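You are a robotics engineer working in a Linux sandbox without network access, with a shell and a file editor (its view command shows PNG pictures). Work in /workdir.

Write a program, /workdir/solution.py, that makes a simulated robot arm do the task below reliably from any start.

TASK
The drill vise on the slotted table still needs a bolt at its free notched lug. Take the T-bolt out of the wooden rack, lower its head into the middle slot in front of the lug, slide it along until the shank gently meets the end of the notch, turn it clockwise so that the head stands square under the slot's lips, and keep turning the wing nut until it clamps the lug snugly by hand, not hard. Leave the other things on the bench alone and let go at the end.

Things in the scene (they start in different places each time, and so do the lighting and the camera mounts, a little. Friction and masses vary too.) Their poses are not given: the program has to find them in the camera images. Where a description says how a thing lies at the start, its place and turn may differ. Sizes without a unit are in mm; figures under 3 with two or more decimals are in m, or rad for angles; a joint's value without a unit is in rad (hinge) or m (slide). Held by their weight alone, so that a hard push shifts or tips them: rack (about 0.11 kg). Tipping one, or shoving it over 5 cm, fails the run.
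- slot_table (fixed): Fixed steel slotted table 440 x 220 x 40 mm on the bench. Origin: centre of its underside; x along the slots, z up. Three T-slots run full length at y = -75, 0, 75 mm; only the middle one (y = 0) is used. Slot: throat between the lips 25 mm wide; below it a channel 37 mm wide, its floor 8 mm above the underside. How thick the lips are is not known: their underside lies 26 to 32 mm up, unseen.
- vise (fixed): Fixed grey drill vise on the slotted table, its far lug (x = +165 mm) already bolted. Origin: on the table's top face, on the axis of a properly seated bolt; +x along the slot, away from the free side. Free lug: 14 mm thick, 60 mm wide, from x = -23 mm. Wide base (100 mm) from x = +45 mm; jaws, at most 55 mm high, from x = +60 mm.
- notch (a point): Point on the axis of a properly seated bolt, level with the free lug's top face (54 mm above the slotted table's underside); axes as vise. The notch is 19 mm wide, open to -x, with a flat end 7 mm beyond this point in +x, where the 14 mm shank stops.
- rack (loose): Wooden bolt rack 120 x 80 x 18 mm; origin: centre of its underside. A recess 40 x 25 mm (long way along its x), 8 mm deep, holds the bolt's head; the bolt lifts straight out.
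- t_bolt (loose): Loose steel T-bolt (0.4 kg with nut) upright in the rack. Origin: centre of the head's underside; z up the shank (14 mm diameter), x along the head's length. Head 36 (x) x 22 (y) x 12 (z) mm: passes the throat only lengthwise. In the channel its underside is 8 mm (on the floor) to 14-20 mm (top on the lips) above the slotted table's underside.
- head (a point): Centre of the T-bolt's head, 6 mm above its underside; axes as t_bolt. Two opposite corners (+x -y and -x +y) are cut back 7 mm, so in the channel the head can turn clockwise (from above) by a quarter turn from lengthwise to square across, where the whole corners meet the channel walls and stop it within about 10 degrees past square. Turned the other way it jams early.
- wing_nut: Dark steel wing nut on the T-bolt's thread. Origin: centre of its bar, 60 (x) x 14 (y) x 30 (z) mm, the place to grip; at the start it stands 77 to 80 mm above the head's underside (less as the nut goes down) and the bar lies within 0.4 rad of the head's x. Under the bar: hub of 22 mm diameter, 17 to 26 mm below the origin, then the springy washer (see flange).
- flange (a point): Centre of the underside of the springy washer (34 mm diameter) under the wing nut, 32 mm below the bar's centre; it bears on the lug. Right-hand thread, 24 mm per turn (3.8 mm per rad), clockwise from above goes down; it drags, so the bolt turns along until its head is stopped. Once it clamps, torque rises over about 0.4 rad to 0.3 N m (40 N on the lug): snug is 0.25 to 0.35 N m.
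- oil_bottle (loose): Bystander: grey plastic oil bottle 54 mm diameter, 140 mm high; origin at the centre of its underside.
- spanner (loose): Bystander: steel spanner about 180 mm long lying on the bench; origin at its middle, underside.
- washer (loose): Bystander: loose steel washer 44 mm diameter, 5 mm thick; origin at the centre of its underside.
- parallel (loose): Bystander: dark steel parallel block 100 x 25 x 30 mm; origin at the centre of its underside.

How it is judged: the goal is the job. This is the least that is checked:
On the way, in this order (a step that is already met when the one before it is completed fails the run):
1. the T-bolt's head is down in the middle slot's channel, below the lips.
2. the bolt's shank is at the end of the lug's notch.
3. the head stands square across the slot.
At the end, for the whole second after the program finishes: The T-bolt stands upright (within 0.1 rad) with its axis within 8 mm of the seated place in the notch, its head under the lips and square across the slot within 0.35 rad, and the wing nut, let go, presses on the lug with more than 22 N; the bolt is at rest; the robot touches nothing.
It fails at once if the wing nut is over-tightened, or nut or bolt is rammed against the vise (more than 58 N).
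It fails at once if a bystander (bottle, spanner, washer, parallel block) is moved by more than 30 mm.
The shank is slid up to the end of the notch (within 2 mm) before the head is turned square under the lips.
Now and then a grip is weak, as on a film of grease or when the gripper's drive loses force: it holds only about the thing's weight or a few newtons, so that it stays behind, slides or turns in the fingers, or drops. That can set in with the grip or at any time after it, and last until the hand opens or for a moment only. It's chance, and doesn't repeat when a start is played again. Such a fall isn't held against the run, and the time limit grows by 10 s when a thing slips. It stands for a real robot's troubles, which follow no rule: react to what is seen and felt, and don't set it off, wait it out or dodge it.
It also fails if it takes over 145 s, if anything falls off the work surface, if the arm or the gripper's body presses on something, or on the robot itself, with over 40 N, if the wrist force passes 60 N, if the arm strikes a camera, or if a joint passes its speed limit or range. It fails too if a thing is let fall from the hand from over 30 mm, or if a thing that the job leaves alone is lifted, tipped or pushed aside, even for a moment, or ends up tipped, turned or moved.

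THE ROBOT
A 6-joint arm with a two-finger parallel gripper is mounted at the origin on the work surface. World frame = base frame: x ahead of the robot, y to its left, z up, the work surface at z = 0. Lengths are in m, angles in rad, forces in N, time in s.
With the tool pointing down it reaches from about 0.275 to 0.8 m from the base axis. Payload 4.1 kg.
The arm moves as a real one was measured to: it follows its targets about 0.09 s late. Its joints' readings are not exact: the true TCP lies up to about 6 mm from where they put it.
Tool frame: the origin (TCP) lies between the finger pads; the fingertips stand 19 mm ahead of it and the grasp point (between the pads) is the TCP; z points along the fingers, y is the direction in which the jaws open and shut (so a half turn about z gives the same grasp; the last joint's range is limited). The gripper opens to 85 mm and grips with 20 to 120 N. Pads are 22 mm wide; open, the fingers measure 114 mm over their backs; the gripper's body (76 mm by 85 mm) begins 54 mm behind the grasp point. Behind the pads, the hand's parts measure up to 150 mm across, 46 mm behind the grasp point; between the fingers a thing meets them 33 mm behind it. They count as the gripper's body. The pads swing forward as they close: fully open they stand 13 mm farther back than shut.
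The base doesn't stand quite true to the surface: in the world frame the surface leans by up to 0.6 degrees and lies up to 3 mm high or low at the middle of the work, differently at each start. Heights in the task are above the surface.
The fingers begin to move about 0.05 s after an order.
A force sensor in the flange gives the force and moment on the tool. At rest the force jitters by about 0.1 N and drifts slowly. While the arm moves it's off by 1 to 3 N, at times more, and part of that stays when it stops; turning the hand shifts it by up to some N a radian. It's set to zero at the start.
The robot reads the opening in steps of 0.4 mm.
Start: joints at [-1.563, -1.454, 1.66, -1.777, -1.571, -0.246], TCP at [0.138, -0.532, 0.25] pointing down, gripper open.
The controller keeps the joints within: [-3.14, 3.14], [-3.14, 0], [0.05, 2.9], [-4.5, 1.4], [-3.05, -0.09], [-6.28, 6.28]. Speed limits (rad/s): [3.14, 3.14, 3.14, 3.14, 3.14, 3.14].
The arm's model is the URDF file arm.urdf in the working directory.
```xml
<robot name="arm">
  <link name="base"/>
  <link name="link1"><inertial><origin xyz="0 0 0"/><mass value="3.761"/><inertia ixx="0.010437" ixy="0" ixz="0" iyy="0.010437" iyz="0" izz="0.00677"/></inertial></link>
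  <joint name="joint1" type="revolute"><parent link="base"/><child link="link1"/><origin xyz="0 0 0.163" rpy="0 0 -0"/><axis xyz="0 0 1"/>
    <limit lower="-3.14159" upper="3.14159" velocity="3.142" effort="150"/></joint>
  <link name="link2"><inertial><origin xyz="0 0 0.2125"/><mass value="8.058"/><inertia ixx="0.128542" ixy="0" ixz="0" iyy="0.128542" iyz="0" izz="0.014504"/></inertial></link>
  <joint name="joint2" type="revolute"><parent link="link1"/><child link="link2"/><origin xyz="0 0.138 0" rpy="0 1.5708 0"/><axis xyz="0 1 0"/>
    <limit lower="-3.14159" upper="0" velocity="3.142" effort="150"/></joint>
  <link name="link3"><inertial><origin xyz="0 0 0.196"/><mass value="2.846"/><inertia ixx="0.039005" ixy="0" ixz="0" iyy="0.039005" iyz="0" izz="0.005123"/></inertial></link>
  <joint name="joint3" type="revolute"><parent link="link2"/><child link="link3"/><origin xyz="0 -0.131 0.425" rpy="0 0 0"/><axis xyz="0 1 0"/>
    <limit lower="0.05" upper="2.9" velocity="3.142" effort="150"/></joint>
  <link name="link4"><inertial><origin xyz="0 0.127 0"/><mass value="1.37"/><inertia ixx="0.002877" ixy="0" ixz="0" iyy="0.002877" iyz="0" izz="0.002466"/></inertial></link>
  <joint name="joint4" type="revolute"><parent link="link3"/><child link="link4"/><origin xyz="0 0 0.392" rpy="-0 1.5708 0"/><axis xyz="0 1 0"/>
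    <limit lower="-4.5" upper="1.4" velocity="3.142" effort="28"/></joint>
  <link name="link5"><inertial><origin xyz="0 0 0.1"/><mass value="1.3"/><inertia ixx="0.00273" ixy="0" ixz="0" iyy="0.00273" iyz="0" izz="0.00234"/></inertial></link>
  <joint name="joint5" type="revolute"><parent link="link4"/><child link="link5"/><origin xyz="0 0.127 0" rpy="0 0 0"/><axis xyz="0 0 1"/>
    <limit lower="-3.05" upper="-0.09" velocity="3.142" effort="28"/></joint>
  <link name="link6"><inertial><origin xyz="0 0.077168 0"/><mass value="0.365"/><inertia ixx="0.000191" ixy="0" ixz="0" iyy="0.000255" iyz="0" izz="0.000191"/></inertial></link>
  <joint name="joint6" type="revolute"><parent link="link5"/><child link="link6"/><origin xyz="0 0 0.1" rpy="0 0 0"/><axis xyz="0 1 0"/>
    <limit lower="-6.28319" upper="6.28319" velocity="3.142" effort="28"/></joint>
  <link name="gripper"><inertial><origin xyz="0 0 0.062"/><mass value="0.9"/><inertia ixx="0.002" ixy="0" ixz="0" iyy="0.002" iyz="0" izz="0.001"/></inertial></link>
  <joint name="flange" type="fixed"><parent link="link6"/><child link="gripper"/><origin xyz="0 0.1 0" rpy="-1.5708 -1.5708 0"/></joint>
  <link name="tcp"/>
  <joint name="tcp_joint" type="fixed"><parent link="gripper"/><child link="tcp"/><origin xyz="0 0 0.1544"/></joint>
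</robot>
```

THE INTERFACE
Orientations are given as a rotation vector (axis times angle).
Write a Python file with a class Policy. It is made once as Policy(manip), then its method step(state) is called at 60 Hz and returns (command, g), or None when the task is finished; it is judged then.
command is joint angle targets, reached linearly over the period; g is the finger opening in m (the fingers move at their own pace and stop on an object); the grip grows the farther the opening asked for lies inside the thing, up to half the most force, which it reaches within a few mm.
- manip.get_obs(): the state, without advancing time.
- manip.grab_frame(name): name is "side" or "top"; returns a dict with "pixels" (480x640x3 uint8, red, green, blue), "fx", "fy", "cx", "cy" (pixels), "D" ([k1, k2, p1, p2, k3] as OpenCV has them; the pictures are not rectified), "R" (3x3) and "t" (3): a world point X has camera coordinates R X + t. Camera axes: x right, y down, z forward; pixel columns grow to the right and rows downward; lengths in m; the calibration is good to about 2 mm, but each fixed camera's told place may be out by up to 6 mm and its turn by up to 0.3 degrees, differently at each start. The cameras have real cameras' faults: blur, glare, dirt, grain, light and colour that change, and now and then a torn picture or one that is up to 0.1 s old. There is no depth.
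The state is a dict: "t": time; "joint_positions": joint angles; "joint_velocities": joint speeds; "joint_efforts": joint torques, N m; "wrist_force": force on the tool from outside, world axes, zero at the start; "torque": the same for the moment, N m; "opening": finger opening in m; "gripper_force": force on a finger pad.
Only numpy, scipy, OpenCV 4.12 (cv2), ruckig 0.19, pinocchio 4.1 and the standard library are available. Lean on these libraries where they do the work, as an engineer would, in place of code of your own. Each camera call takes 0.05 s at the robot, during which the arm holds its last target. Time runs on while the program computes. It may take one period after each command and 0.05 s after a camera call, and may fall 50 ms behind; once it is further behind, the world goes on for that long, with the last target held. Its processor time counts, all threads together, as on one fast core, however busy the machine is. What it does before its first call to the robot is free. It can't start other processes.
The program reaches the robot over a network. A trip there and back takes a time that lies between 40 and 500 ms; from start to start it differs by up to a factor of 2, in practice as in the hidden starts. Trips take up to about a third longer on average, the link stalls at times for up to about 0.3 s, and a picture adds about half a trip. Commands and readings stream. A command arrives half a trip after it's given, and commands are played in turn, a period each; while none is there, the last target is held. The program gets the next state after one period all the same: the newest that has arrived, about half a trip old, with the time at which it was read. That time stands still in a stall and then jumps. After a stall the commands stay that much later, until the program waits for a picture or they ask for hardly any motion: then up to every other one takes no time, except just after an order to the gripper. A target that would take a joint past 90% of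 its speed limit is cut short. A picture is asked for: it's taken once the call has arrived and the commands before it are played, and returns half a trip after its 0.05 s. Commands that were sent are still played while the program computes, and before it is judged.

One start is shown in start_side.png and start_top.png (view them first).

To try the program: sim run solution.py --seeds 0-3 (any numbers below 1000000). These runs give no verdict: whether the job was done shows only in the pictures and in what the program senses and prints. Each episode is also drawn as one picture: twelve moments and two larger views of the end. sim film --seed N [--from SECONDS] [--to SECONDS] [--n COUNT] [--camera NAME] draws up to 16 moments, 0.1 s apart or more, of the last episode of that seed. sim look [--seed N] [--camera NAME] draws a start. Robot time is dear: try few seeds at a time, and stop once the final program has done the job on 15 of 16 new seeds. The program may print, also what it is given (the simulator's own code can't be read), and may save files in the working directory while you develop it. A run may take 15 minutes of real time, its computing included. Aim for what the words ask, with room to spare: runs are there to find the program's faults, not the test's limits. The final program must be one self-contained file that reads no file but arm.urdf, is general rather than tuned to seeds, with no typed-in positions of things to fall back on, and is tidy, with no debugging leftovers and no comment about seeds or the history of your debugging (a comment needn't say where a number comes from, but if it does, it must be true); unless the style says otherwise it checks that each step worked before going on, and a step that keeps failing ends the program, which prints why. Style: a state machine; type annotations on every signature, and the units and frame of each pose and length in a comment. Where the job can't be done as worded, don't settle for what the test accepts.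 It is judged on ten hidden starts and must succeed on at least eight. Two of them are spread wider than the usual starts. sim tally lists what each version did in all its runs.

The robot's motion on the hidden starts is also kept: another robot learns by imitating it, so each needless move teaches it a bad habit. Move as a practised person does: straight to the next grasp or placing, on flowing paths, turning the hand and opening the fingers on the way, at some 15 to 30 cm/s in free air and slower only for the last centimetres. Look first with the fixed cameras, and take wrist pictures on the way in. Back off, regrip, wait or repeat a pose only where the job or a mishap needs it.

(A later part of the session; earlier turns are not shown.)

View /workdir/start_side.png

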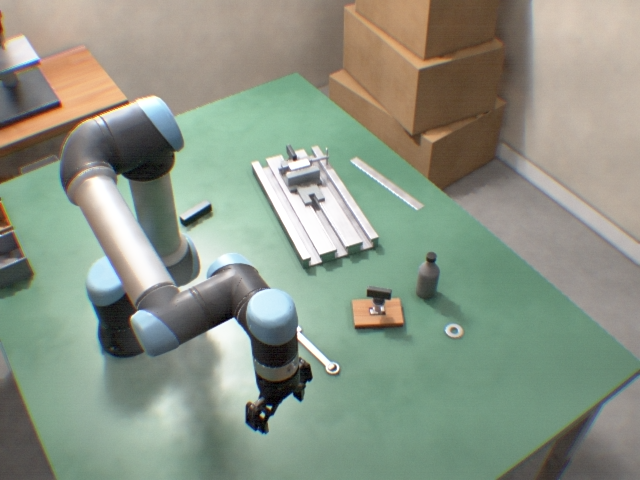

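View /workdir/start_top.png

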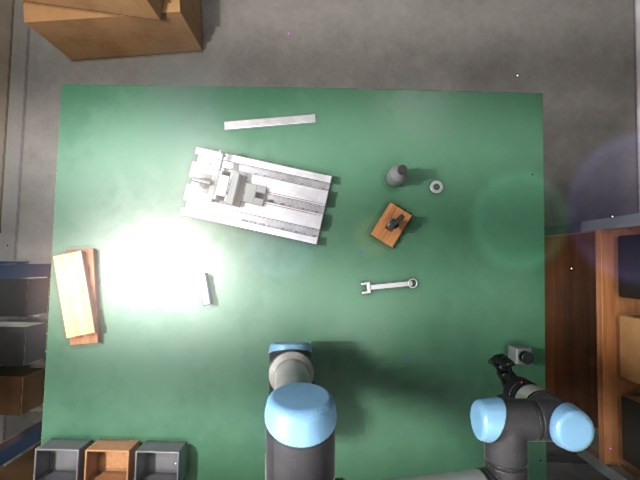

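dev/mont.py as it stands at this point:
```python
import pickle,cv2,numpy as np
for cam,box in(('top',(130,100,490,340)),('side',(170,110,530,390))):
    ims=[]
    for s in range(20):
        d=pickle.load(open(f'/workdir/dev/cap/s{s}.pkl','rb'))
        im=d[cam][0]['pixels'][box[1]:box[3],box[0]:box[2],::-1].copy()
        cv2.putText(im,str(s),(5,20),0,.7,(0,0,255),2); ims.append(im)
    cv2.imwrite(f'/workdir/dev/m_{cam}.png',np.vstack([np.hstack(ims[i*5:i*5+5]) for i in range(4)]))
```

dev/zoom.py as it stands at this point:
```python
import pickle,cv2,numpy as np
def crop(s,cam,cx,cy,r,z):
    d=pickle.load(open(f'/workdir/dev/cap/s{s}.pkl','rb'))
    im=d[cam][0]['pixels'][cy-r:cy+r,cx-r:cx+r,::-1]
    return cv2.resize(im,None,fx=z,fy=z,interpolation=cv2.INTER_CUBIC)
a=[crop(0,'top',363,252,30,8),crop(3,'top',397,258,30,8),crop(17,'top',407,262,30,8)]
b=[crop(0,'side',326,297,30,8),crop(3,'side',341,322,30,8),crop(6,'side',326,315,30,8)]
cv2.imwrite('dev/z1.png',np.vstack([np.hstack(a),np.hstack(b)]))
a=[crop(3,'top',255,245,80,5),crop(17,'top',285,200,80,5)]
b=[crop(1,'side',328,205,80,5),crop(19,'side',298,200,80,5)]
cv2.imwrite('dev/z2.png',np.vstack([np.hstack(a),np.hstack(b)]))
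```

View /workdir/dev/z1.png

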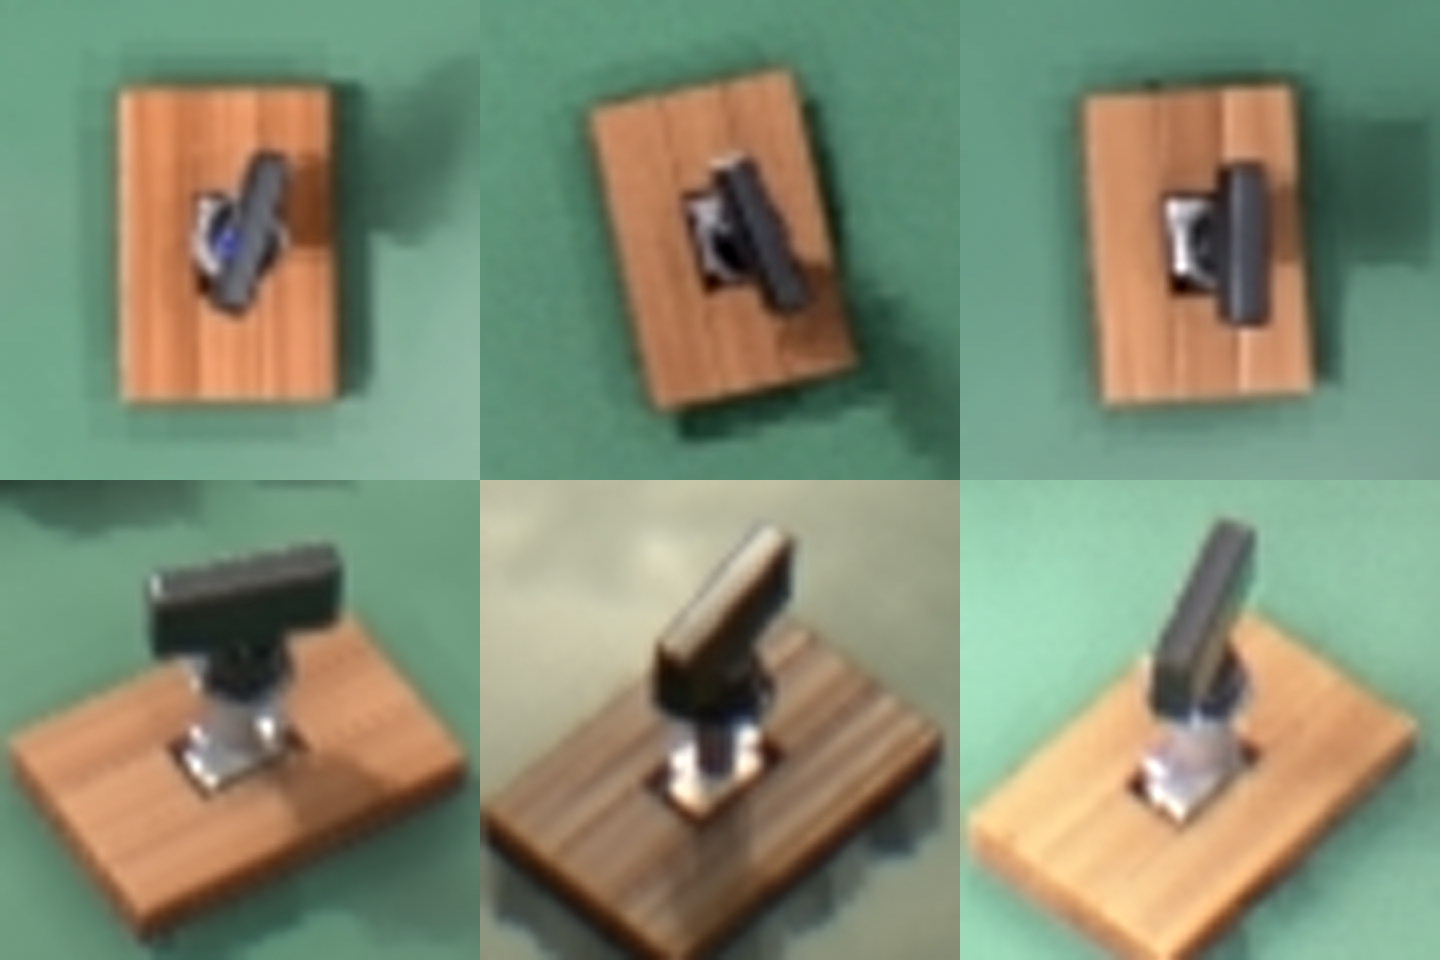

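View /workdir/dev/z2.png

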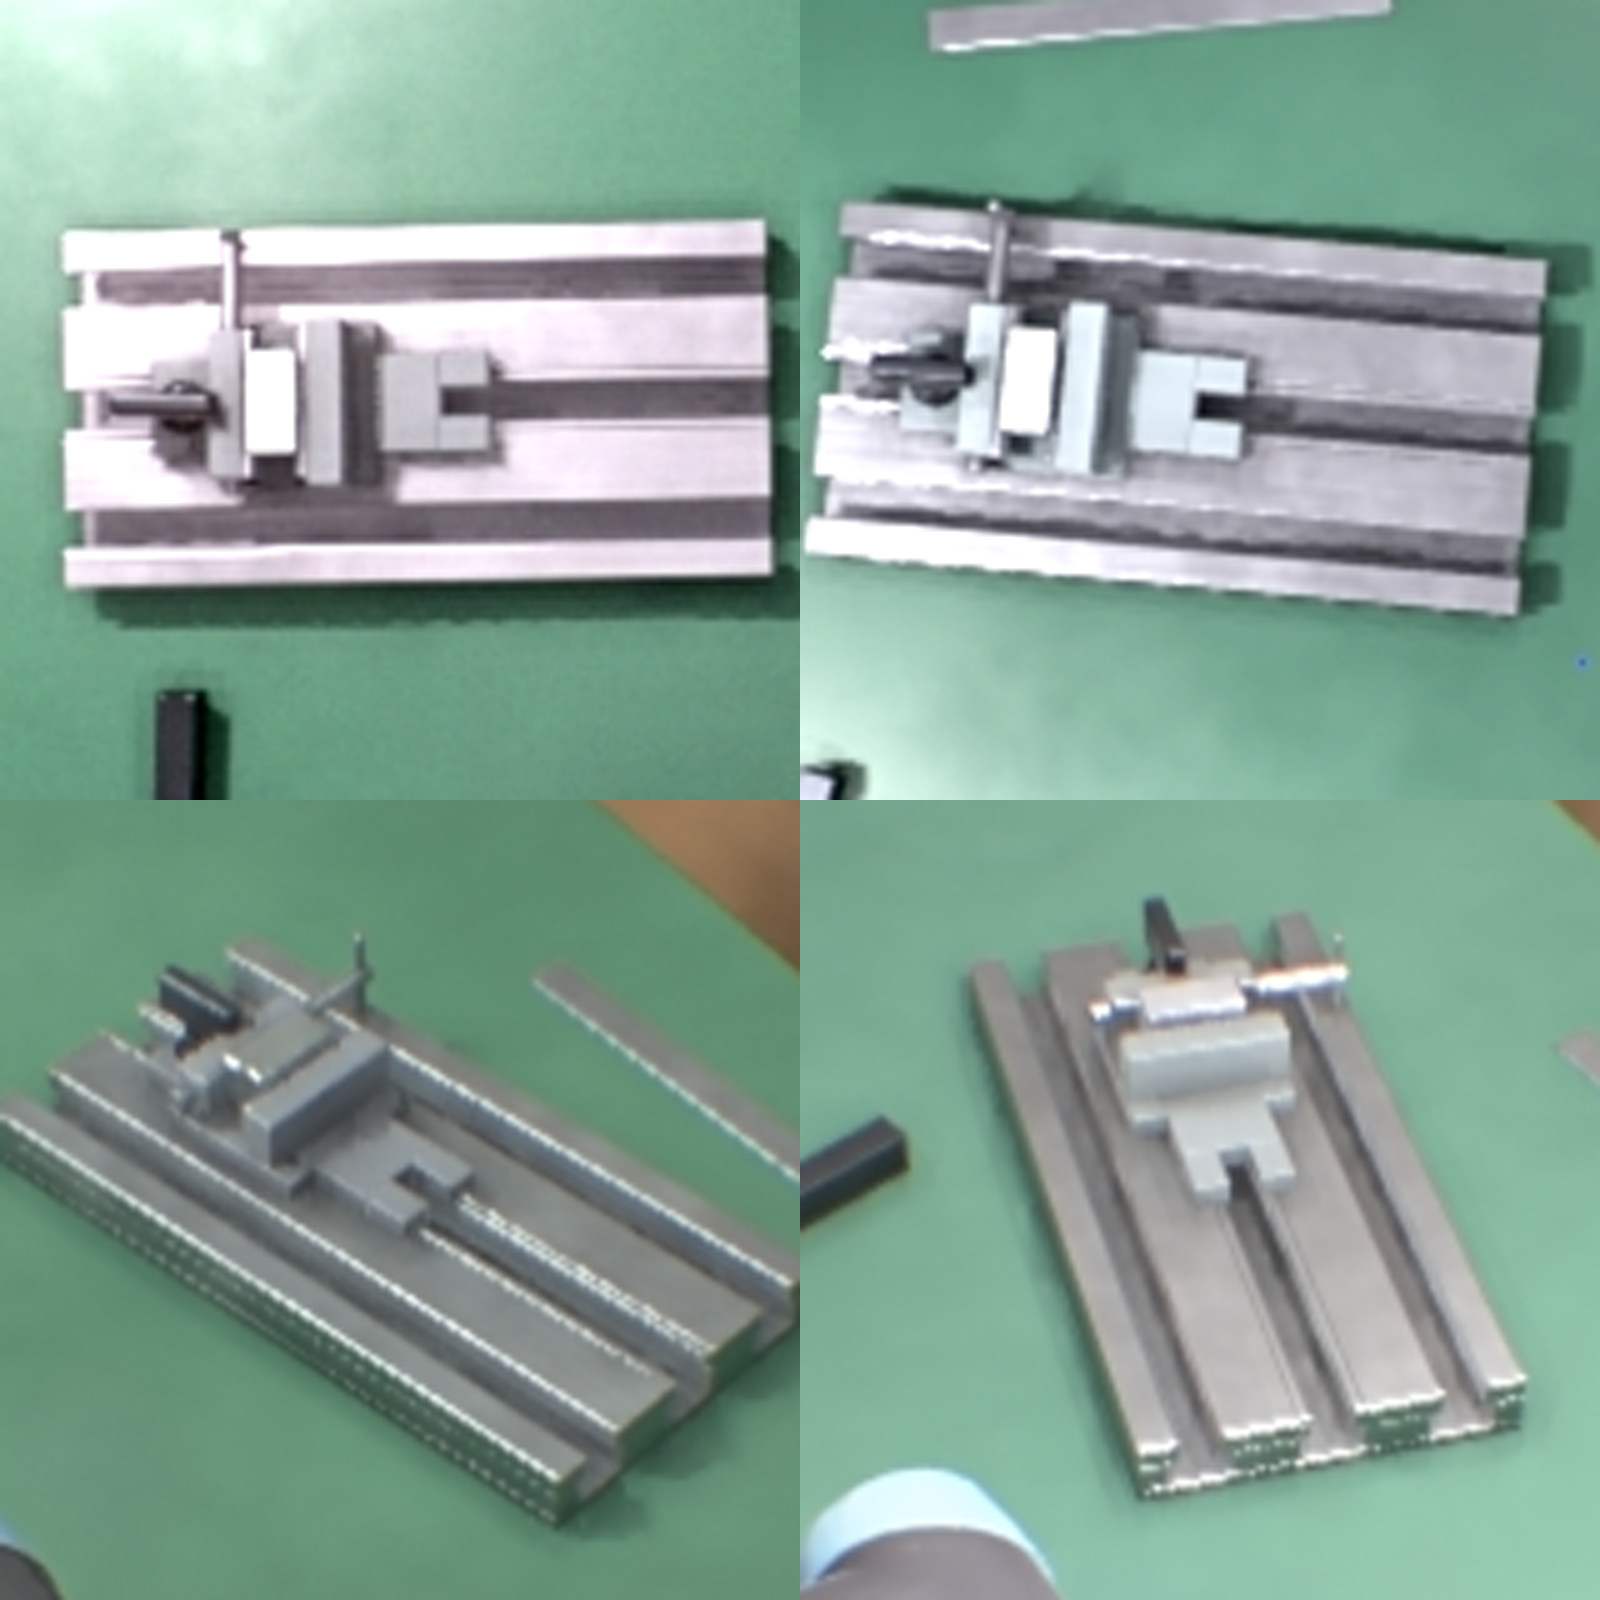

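```bash
cd /workdir; cat > dev/vis.py <<'E'
from __future__ import annotations
import itertools, math
from dataclasses import dataclass
from typing import Any, Callable, Sequence
import cv2
import numpy as np
from scipy.spatial.transform import Rotation
cv2.setNumThreads(1)
Array = np.ndarray
MM = 1e-3

def rot_z(yaw):
    c, s = np.cos(yaw), np.sin(yaw)
    o, i = np.zeros_like(c), np.ones_like(c)
    return np.moveaxis(np.array([[c, -s, o], [s, c, o], [o, o, i]]), (0, 1), (-2, -1))

@dataclass
class Prism:
    outline: Array
    bottom: float
    top: float
    drawn: bool = True
    def planes(self):
        side = np.roll(self.outline, -1, 0) - self.outline
        n = np.c_[side[:, 1], -side[:, 0], np.zeros(len(side))]
        n /= np.linalg.norm(n, axis=1, keepdims=True)
        return np.r_[n, [[0, 0, 1], [0, 0, -1]]], np.r_[(n[:, :2] * self.outline).sum(1), self.top, -self.bottom]
    def edges(self, eye):
        n, d = self.planes()
        seen = n @ eye > d
        k = len(self.outline)
        low = np.c_[self.outline, np.full(k, self.bottom)]
        high = np.c_[self.outline, np.full(k, self.top)]
        out = []
        for i in range(k):
            j = (i + 1) % k
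            if seen[i] or seen[k]: out.append((high[i], high[j]))
            if seen[i] or seen[k + 1]: out.append((low[i], low[j]))
            if seen[i] != seen[j] or (seen[i] and k <= 6): out.append((low[j], high[j]))
        return out

def box(x0, x1, y0, y1, z0, z1, drawn=True):
    return Prism(np.array([[x0, y0], [x1, y0], [x1, y1], [x0, y1]]) * MM, z0 * MM, z1 * MM, drawn)
def disc(dia, z0, z1, x=0.0, drawn=True):
    a = np.arange(12) * math.pi / 6
    return Prism((np.c_[np.cos(a), np.sin(a)] * dia / 2 + [x, 0]) * MM, z0 * MM, z1 * MM, drawn)

RUN = 4
def visible_edges(solids, eye, spacing):
    """(n, RUN, 3) points, (n,3) dirs"""
    runs = []; dirs=[]; owner=[]
    for i, s in enumerate(solids):
        for a, b in s.edges(eye) if s.drawn else []:
            L = np.linalg.norm(b - a)
            n = max(1, round(L / spacing / RUN))
            t = (np.arange(n * RUN) + 0.5) / (n * RUN)
            runs.append((a + t[:, None] * (b - a)).reshape(n, RUN, 3)); owner += [i] * n
    runs = np.concatenate(runs); owner = np.repeat(owner, RUN)
    p = runs.reshape(-1, 3); ray = eye - p
    hidden = np.zeros(len(p), bool)
    for i, s in enumerate(solids):
        n, d = s.planes()
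        gap = d + 0.2 * MM - p @ n.T
        rate = ray @ n.T
        t = gap / np.where(np.abs(rate) < 1e-9, 1e-9, rate)
        enter = np.where(rate < 0, t, 0).max(1).clip(0)
        leave = np.where(rate >= 0, t, 1).min(1)
        hidden |= (enter < leave) & (owner != i)
    return runs[hidden.reshape(-1, RUN).sum(1) <= 1]

class View:
    def __init__(self, frame):
        self.R, self.t = np.array(frame["R"]), np.array(frame["t"])
        self.f = np.array([frame["fx"], frame["fy"]]); self.c = np.array([frame["cx"], frame["cy"]])
        self.D = np.array(frame["D"])
        self.eye = -self.R.T @ self.t
        self.rgb = frame["pixels"].astype(np.float32)
        r, g, b = cv2.split(self.rgb)
        self.planes = cv2.merge([(r + g + b) / 3, r - g, g - b])
        soft = cv2.GaussianBlur(self.planes, (0, 0), 0.7)
        self.gx = cv2.Sobel(soft, cv2.CV_32F, 1, 0, scale=1 / 8)
        self.gy = cv2.Sobel(soft, cv2.CV_32F, 0, 1, scale=1 / 8)
        self.grain = float(np.median(np.abs(self.gx[::4, ::4]))) + 0.3
    def project(self, X):
        p = X @ self.R.T + self.t
        x, y = p[..., 0] / p[..., 2], p[..., 1] / p[..., 2]
        k1, k2, p1, p2, k3 = self.D
        r2 = np.minimum(x * x + y * y, 1.3)
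        s = 1 + r2 * (k1 + r2 * (k2 + r2 * k3))
        u = x * s + 2 * p1 * x * y + p2 * (r2 + 2 * x * x)
        v = y * s + 2 * p2 * x * y + p1 * (r2 + 2 * y * y)
        return np.stack([u, v], -1) * self.f + self.c
    def score(self, runs):
        """runs (m,n,RUN,3) world"""
        m, n = runs.shape[:2]
        px = self.project(runs).astype(np.float32)
        along = px[:, :, -1] - px[:, :, 0]
        grid = px.reshape(m, n * RUN, 2)
        gx, gy = (cv2.remap(g, grid, None, cv2.INTER_LINEAR).reshape(m, n, RUN, 3).mean(2) for g in (self.gx, self.gy))
        L = np.linalg.norm(along, axis=-1) + 1e-6
        across = (gx * along[..., 1:] - gy * along[..., :1]) / L[..., None]
        s = np.sqrt((across ** 2).sum(-1))
        return (np.log1p(s / (3*self.grain)) * L).sum(1) / L.sum(1)
    def plan(self, img, z):
        return cv2.remap(img, self.project(np.dstack([GX, GY, np.full_like(GX, z)])).astype(np.float32), None, cv2.INTER_LINEAR, borderMode=cv2.BORDER_REPLICATE)

CELL = 4 * MM
GX, GY = np.meshgrid(0.05 + CELL * np.arange(240), -0.72 + CELL * np.arange(360))

def climb(score, start, step, rounds):
    """score(m,k)"""
    best = np.array(start, float); step = np.array(step, float)
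    stencil = np.array(list(itertools.product(*[(0, -1, 1) if s else (0,) for s in step])))
    while rounds:
        trial = best + stencil * step
        v = score(trial); i = int(np.argmax(v)); best = trial[i]
        if i == 0: step /= 2; rounds -= 1
    return best, float(v[i])

def placed(runs, poses):
    """poses (m,4): x y z yaw"""
    return (runs.reshape(-1, 3) @ rot_z(poses[:, 3]).transpose(0, 2, 1) + poses[:, None, :3]).reshape(len(poses), *runs.shape)

def scorer(view, solids, pose, spacing):
    runs = visible_edges(solids, (view.eye - pose[:3]) @ rot_z(pose[3]), spacing)
    f = lambda poses: view.score(placed(runs, poses))
    f.runs = runs
    return f

def around(pose, *axes):
    return pose + np.array(list(itertools.product(*axes)))

LANDS = [(-110, -87.5), (-62.5, -12.5), (12.5, 62.5), (87.5, 110)]
TABLE = [box(-220, 220, a, b, 8, 40) for a, b in LANDS] + [box(-220, 220, -110, 110, 0, 8, False)]
RACK = [box(-60, 60, -40, 40, 0, 18)]

def table_map(view):
    img = cv2.GaussianBlur(view.plan(cv2.GaussianBlur(view.planes,(0,0),0.7), 40 * MM), (0, 0), 0.7)
    g = cv2.Sobel(img, cv2.CV_32F, 1, 0, scale=1 / 8) + 1j * cv2.Sobel(img, cv2.CV_32F, 0, 1, scale=1 / 8)
    f = (g * g).sum(2) / ((np.abs(g) ** 2).sum(2) + (2 * view.grain) ** 2)
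    return f.astype(np.complex64)

from scipy import fft
YAWS = np.radians(np.arange(0, 180, 3.0))
def kernels():
    x = (GX - GX[0, 0] + 0.48) % 0.96 - 0.48; y = (GY - GY[0, 0] + .72) % 1.44 - .72
    T = []; K = []
    for yaw in YAWS:
        u = (x * math.cos(yaw) + y * math.sin(yaw)) / MM; v = (-x * math.sin(yaw) + y * math.cos(yaw)) / MM
        ridge = lambda d: np.exp(-0.5 * (d / 4) ** 2)
        long = sum(w*ridge(np.abs(v) - e) for e,w in ((12.5,.5), (62.5,.5), (87.5,.7), (110,1.5))) * (np.abs(u) < 220)
        ends = 2*ridge(np.abs(u) - 220) * (np.abs(v) < 110)
        beyond = 0.35*((np.abs(v) > 120) & (np.abs(v) < 140) & (np.abs(u) < 220))+0.35*((np.abs(u) > 228) & (np.abs(u) < 260) & (np.abs(v) < 110))
        k = (ends - long + beyond) * np.exp(2j * yaw) / (long.sum() + ends.sum())
        T.append(np.conj(fft.fft2(k.astype(np.complex64))))
        inside = (np.abs(u) < 60) & (np.abs(v) < 40); ring = (np.abs(u) < 76) & (np.abs(v) < 56) & ~inside
        K.append(np.conj(fft.fft2((inside / inside.sum() - ring / ring.sum()).astype(np.complex64))))
    return np.array(T), np.array(K)
TK, RK = kernels()
def match(field, K):
    return fft.ifft2(fft.fft2(field) * K).real
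def peak(vol):
    k, i, j = np.unravel_index(np.argmax(vol), vol.shape)
    return np.array([GX[i, j], GY[i, j], 0, YAWS[k]]), vol[k, i, j]
E
cat > dev/t1.py <<'E'
import sys,pickle,time; sys.path.insert(0,'/workdir/dev')
from vis import *
def draw(im,view,runs,pose,z,org,col=(0,0,255)):
    p=(view.project(placed(runs,pose[None])).reshape(-1,2)-org+.5)*z-.5
    for q in p: cv2.circle(im,(int(q[0]*16),int(q[1]*16)),8,col,-1,cv2.LINE_AA,4)
res={}
np.set_printoptions(precision=1,suppress=True)
for s in range(20):
    d=pickle.load(open(f'/workdir/dev/cap/s{s}.pkl','rb'))
    t0=time.process_time()
    vs=[View(d[c][0]) for c in('top','side')]
    vols=[match(table_map(v),TK) for v in vs]
    pk=[peak(v) for v in vols]
    p,sc=peak(sum(np.array([cv2.dilate(x,np.ones((3,3),np.uint8)) for x in v]) for v in vols))
    t1=time.process_time()
    out=[]
    for v in vs:
        f=scorer(v,TABLE,p,6*MM)
        c=around(p,np.arange(-12,13,4)*MM,np.arange(-12,13,4)*MM,[0],np.radians([-2,-1,0,1,2]))
        q,sq=climb(f,c[np.argmax(f(c))],[2*MM,2*MM,0,.008],5); out.append((q,sq))
    red=vs[0].plan(vs[0].planes[...,1],18*MM)
    r,sr=peak(match(red,RK))
    k=np.array([1e3,1e3,1e3,57.3])
    print(s,'%.2f %.2f'%(pk[0][1],pk[1][1]),(pk[0][0]-pk[1][0])*k,out[0][0]*k,(out[1][0]-out[0][0])*k,'%.2f %.2f'%(out[0][1],out[1][1]),r*k,int(sr),'%.2f %.2f'%(t1-t0,time.process_time()-t1))
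    res[s]=(out,r)
pickle.dump(res,open('/workdir/dev/r1.pkl','wb'))
E
OMP_NUM_THREADS=1 python dev/t1.py
```

```text
0 0.66 0.54 [ 8. 72.  0.  0.] [510.5 166.6   0.   75.1] [-10.5  -1.5   0.    0. ] 2.73 2.54 [ 474. -196.    0.    0.] 84 0.29 0.18
1 0.68 0.59 [-4. 20.  0.  0.] [645.9 108.8   0.  103.9] [ -0.5 -19.1   0.   -0.2] 2.98 2.25 [ 370. -252.    0.   21.] 73 0.20 0.16
2 0.57 0.40 [356. -96.   0.   0.] [538.5 171.5   0.   77.1] [0.  5.  0.  0.1] 1.56 1.52 [ 462. -284.    0.  177.] 73 0.20 0.15
3 0.68 0.60 [0. 8. 0. 0.] [468.9 147.3   0.   92.4] [-2.3 -6.   0.  -0.1] 2.88 2.80 [ 442. -288.    0.   12.] 72 0.20 0.17
4 0.66 0.46 [4. 0. 0. 0.] [629.3 149.1   0.   76.6] [-4.   3.1  0.   0.6] 2.72 1.18 [394. 680.   0.   0.] 73 0.16 0.18
5 0.68 0.51 [ 0. -4.  0.  0.] [621.8  91.1   0.   83.2] [-1.4  2.9  0.  -0. ] 2.80 2.13 [ 370. -228.    0.  174.] 85 0.17 0.16
6 0.69 0.55 [-28.  32.   0.   0.] [514.  166.8   0.   86.2] [7.5 6.5 0.  0. ] 2.12 2.05 [ 430. -252.    0.   18.] 79 0.20 0.16
7 0.67 0.54 [ 8. 40.  0.  0.] [510.8 193.9   0.   81.6] [-3.4  6.1  0.  -0.1] 3.25 2.44 [ 374. -244.    0.  153.] 73 0.16 0.16
8 0.68 0.54 [ 4. 12.  0.  0.] [523.   31.4   0.   98.7] [ -5.8 -10.5   0.   -0.3] 2.97 1.98 [ 474. -424.    0.  162.] 63 0.17 0.17
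9 0.53 0.57 [16. -4.  0.  0.] [656.2 -23.9   0.   98.6] [-17.5   1.6   0.    0.3] 1.23 2.48 [ 374. -348.    0.  153.] 60 0.16 0.15
10 0.69 0.51 [-12.  36.   0.   0.] [623.3 150.8   0.   78.9] [-3.8 11.   0.   0.3] 2.84 1.91 [ 378. -352.    0.  153.] 67 0.16 0.16
11 0.55 0.55 [-8. -4.  0.  0.] [522.8 180.8   0.   75.5] [4.5 4.1 0.  0.1] 1.51 2.06 [ 426. -216.    0.  174.] 48 0.17 0.16
12 0.66 0.56 [8. 0. 0. 0.] [569.2  89.6   0.   79.9] [-10.1   3.8   0.    0.4] 2.61 2.32 [ 386. -188.    0.  171.] 88 0.18 0.20
13 0.55 0.50 [16.  4.  0.  0.] [685.2 172.3   0.   82.5] [-14.1  -4.3   0.   -0.1] 1.59 2.45 [ 526. -308.    0.   39.] 59 0.22 0.15
14 0.68 0.58 [4. 8. 0. 0.] [633.8   9.    0.  101.5] [-2.5 -9.   0.   0. ] 2.66 2.23 [ 526. -392.    0.  168.] 64 0.16 0.15
15 0.68 0.53 [16. 48.  0.  0.] [499.9 207.9   0.   75.9] [-5.5 -7.9  0.  -0.1] 2.80 2.21 [ 458. -168.    0.   27.] 73 0.16 0.14
16 0.63 0.55 [ 0. 32.  0.  0.] [609.  106.3   0.   85.3] [ 4.8  4.8  0.  -0.3] 1.87 1.93 [ 458. -332.    0.    9.] 72 0.15 0.15
17 0.65 0.49 [-4.  8.  0.  0.] [610.9  83.8   0.   85.8] [ 2.5 -7.3  0.   0. ] 2.93 1.68 [ 430. -308.    0.    3.] 71 0.20 0.18
18 0.69 0.54 [ 8. 24.  0.  3.] [588.6  10.3   0.   76.9] [-0.4  7.4  0.   0.1] 2.53 1.88 [ 422. -352.    0.    6.] 76 0.16 0.18
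19 0.65 0.55 [12. 44.  0.  3.] [599.4 214.    0.   76.6] [-2.  -2.4  0.   0. ] 2.58 2.25 [ 454. -244.    0.  162.] 69 0.20 0.17
```

```bash
cd /workdir; cat > dev/t2.py <<'E'
import sys,pickle,time; sys.path.insert(0,'/workdir/dev')
from vis import *
res=pickle.load(open('/workdir/dev/r1.pkl','rb'))
rows=[]
for s,ci,z in((3,0,54),(3,0,90),(14,0,54),(14,0,90),(8,0,54),(8,0,90),(1,1,54),(1,1,90)):
    d=pickle.load(open(f'/workdir/dev/cap/s{s}.pkl','rb'))
    v=View(d[('top','side')[ci]][0]); p=res[s][0][ci][0]
    X,Y=np.meshgrid(np.arange(-60,260,.4),np.arange(80,-80,-.4))
    P=np.dstack([X,Y,X*0+z])*MM@rot_z(p[3]).T+p[:3]
    im=cv2.remap(v.rgb,v.project(P).astype(np.float32),None,cv2.INTER_CUBIC).clip(0,255).astype(np.uint8)[...,::-1].copy()
    for x in range(-60,260,20):
        u=int((x+60)/.4); cv2.line(im,(u,0),(u,12),(0,0,255)); cv2.putText(im,str(x),(u,24),0,.4,(0,0,255))
        for y in range(-60,80,20): cv2.circle(im,(u,int((80-y)/.4)),1,(0,0,255),-1)
    rows.append(im)
cv2.imwrite('dev/z1.png',np.vstack([np.hstack(rows[i:i+2]) for i in range(0,8,2)]))
E
python dev/t2.py
```

View /workdir/dev/z1.png

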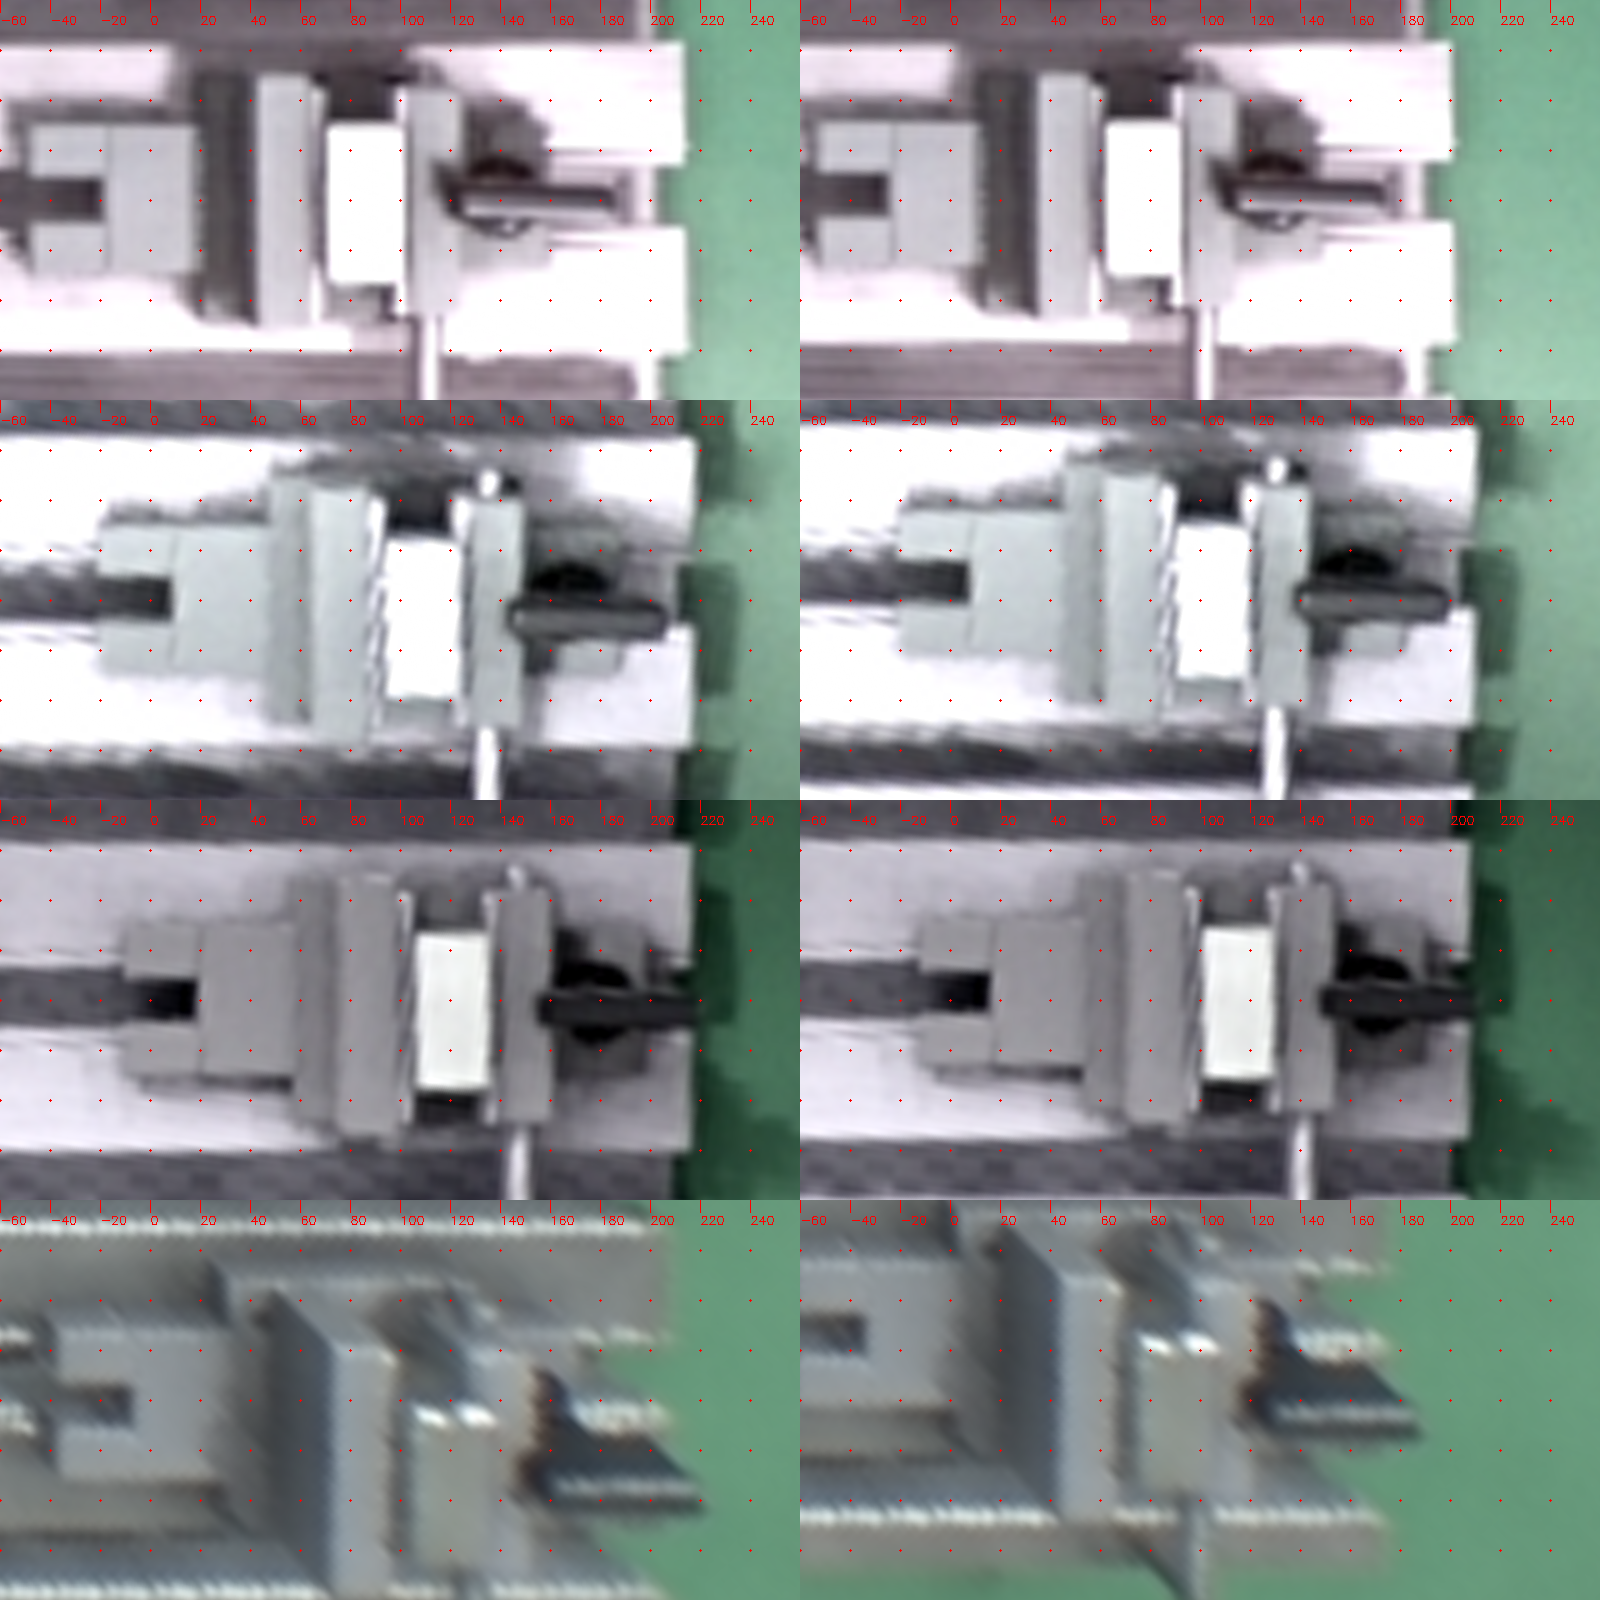

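```bash
cd /workdir; cat > dev/t3.py <<'E'
import sys,pickle,time; sys.path.insert(0,'/workdir/dev')
from vis import *
res=pickle.load(open('/workdir/dev/r1.pkl','rb'))
G=dict(bz=14,j1=82,jz=48,jw=50,w0=90,w1=120,ww=31,wz=54,k0=125,k1=145,kw=45,kz=48,nz=46)
def vise(g):
    return [box(-23,7,9.5,30,40,54),box(-23,7,-30,-9.5,40,54),box(7,45,-30,30,40,54),box(45,60,-50,50,40,40+g['bz']),
     box(60,g['j1'],-g['jw'],g['jw'],40,40+g['jz']),box(g['w0'],g['w1'],-g['ww'],g['ww'],70,40+g['wz']),box(g['k0'],g['k1'],-g['kw'],g['kw'],54,40+g['kz']),
     box(135,195,-7,7,25+g['nz'],55+g['nz']),box(60,145,-50,50,40,54,False)]
V={s:[View(pickle.load(open(f'/workdir/dev/cap/s{s}.pkl','rb'))[c][0]) for c in('top','side')] for s in range(20)}
def shift(p,xs): return p+np.outer(xs,[np.cos(p[3]),np.sin(p[3]),0,0])
def fitx(g,pr):
    X={}
    for s in V:
        xs=np.arange(-80,80,.5)*MM
        sc=[scorer(v,vise(g),o[0],3*MM)(shift(o[0],xs)) for v,o in zip(V[s],res[s][0])]
        fl=[scorer(v,vise(g),o[0]+[0,0,0,np.pi],3*MM)(shift(o[0]+[0,0,0,np.pi],xs)) for v,o in zip(V[s],res[s][0])]
        t=sum(sc); X[s]=xs[np.argmax(t)]
        if pr: print(s,[round(xs[np.argmax(a)]*1e3,1) for a in sc+[t]],round(t.max(),2),round(t[np.abs(xs-X[s])>.008].max(),2),round(sum(fl).max(),2))
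    return X
X=fitx(G,0)
def tot(g): return sum(scorer(v,vise(g),shift(o[0],[X[s]])[0],3*MM)(shift(o[0],[X[s]]))[0] for s in (0,1,3,5,7,8,10,12,14,15,19) for v,o in zip(V[s],res[s][0]))
for it in range(2):
    for k in G:
        c=[G[k]+e for e in (-6,-4,-2,-1,0,1,2,4,6)]
        G[k]=c[int(np.argmax([tot({**G,k:x}) for x in c]))]
    print(G); X=fitx(G,it)
ims=[]
for s in (1,3,19):
  row=[]
  for v,o in zip(V[s],res[s][0]):
    p=shift(o[0],[X[s]])[0]; c=v.project(shift(p,[.07])[0,:3]+[0,0,.07]).astype(int)-[60,40]
    im=cv2.resize(v.rgb[c[1]:c[1]+80,c[0]:c[0]+120,::-1].astype(np.uint8),None,fx=7,fy=7,interpolation=cv2.INTER_CUBIC)
    for M,pp,col in((vise(G),p,(0,0,255)),(TABLE,o[0],(255,0,0))):
      for q in (v.project(placed(scorer(v,M,pp,3*MM).runs,pp[None])).reshape(-1,2)-c+.5)*7-.5: cv2.circle(im,(int(q[0]),int(q[1])),1,col,-1)
    row.append(im)
  ims.append(np.hstack(row))
cv2.imwrite('dev/z1.png',np.vstack(ims))
E
OMP_NUM_THREADS=1 python dev/t3.py
```

View /workdir/dev/z1.png

```text
{'bz': 14, 'j1': 88, 'jz': 49, 'jw': 48, 'w0': 90, 'w1': 118, 'ww': 29, 'wz': 54, 'k0': 119, 'k1': 141, 'kw': 44, 'kz': 46, 'nz': 47}
{'bz': 14, 'j1': 88, 'jz': 49, 'jw': 48, 'w0': 89, 'w1': 116, 'ww': 30, 'wz': 53, 'k0': 119, 'k1': 142, 'kw': 44, 'kz': 46, 'nz': 46}
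0 [np.float64(10.5), np.float64(11.5), np.float64(11.5)] 4.85 4.25 2.6
1 [np.float64(-14.5), np.float64(-15.5), np.float64(-15.0)] 4.36 3.68 2.74
2 [np.float64(-0.5), np.float64(4.0), np.float64(0.0)] 4.09 3.43 2.13
3 [np.float64(-26.0), np.float64(-27.0), np.float64(-26.0)] 4.91 4.08 3.08
4 [np.float64(0.0), np.float64(-1.5), np.float64(0.0)] 3.65 2.92 1.79
5 [np.float64(-28.0), np.float64(-23.5), np.float64(-27.5)] 4.57 3.87 2.98
6 [np.float64(19.0), np.float64(18.5), np.float64(19.0)] 3.6 2.98 2.05
7 [np.float64(-16.5), np.float64(-13.0), np.float64(-14.5)] 5.05 4.23 3.15
8 [np.float64(10.5), np.float64(11.5), np.float64(11.5)] 4.02 3.05 2.04
9 [np.float64(4.0), np.float64(6.5), np.float64(5.0)] 3.49 2.94 2.03
10 [np.float64(-5.0), np.float64(-3.5), np.float64(-5.0)] 4.23 3.4 2.26
11 [np.float64(-24.0), np.float64(-25.5), np.float64(-24.0)] 2.96 2.52 1.63
12 [np.float64(-12.5), np.float64(-15.0), np.float64(-13.0)] 4.14 3.29 2.47
13 [np.float64(-26.5), np.float64(-26.5), np.float64(-26.5)] 3.95 3.3 2.23
14 [np.float64(2.0), np.float64(-0.5), np.float64(2.0)] 4.05 3.08 2.01
15 [np.float64(-2.5), np.float64(-4.0), np.float64(-2.5)] 4.53 3.6 2.66
16 [np.float64(1.0), np.float64(2.0), np.float64(1.0)] 3.61 2.94 1.83
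17 [np.float64(-20.0), np.float64(-19.5), np.float64(-20.0)] 4.47 3.49 2.71
18 [np.float64(16.5), np.float64(20.5), np.float64(17.5)] 3.53 2.96 1.65
19 [np.float64(-14.5), np.float64(-11.5), np.float64(-14.0)] 4.48 3.82 2.45
```

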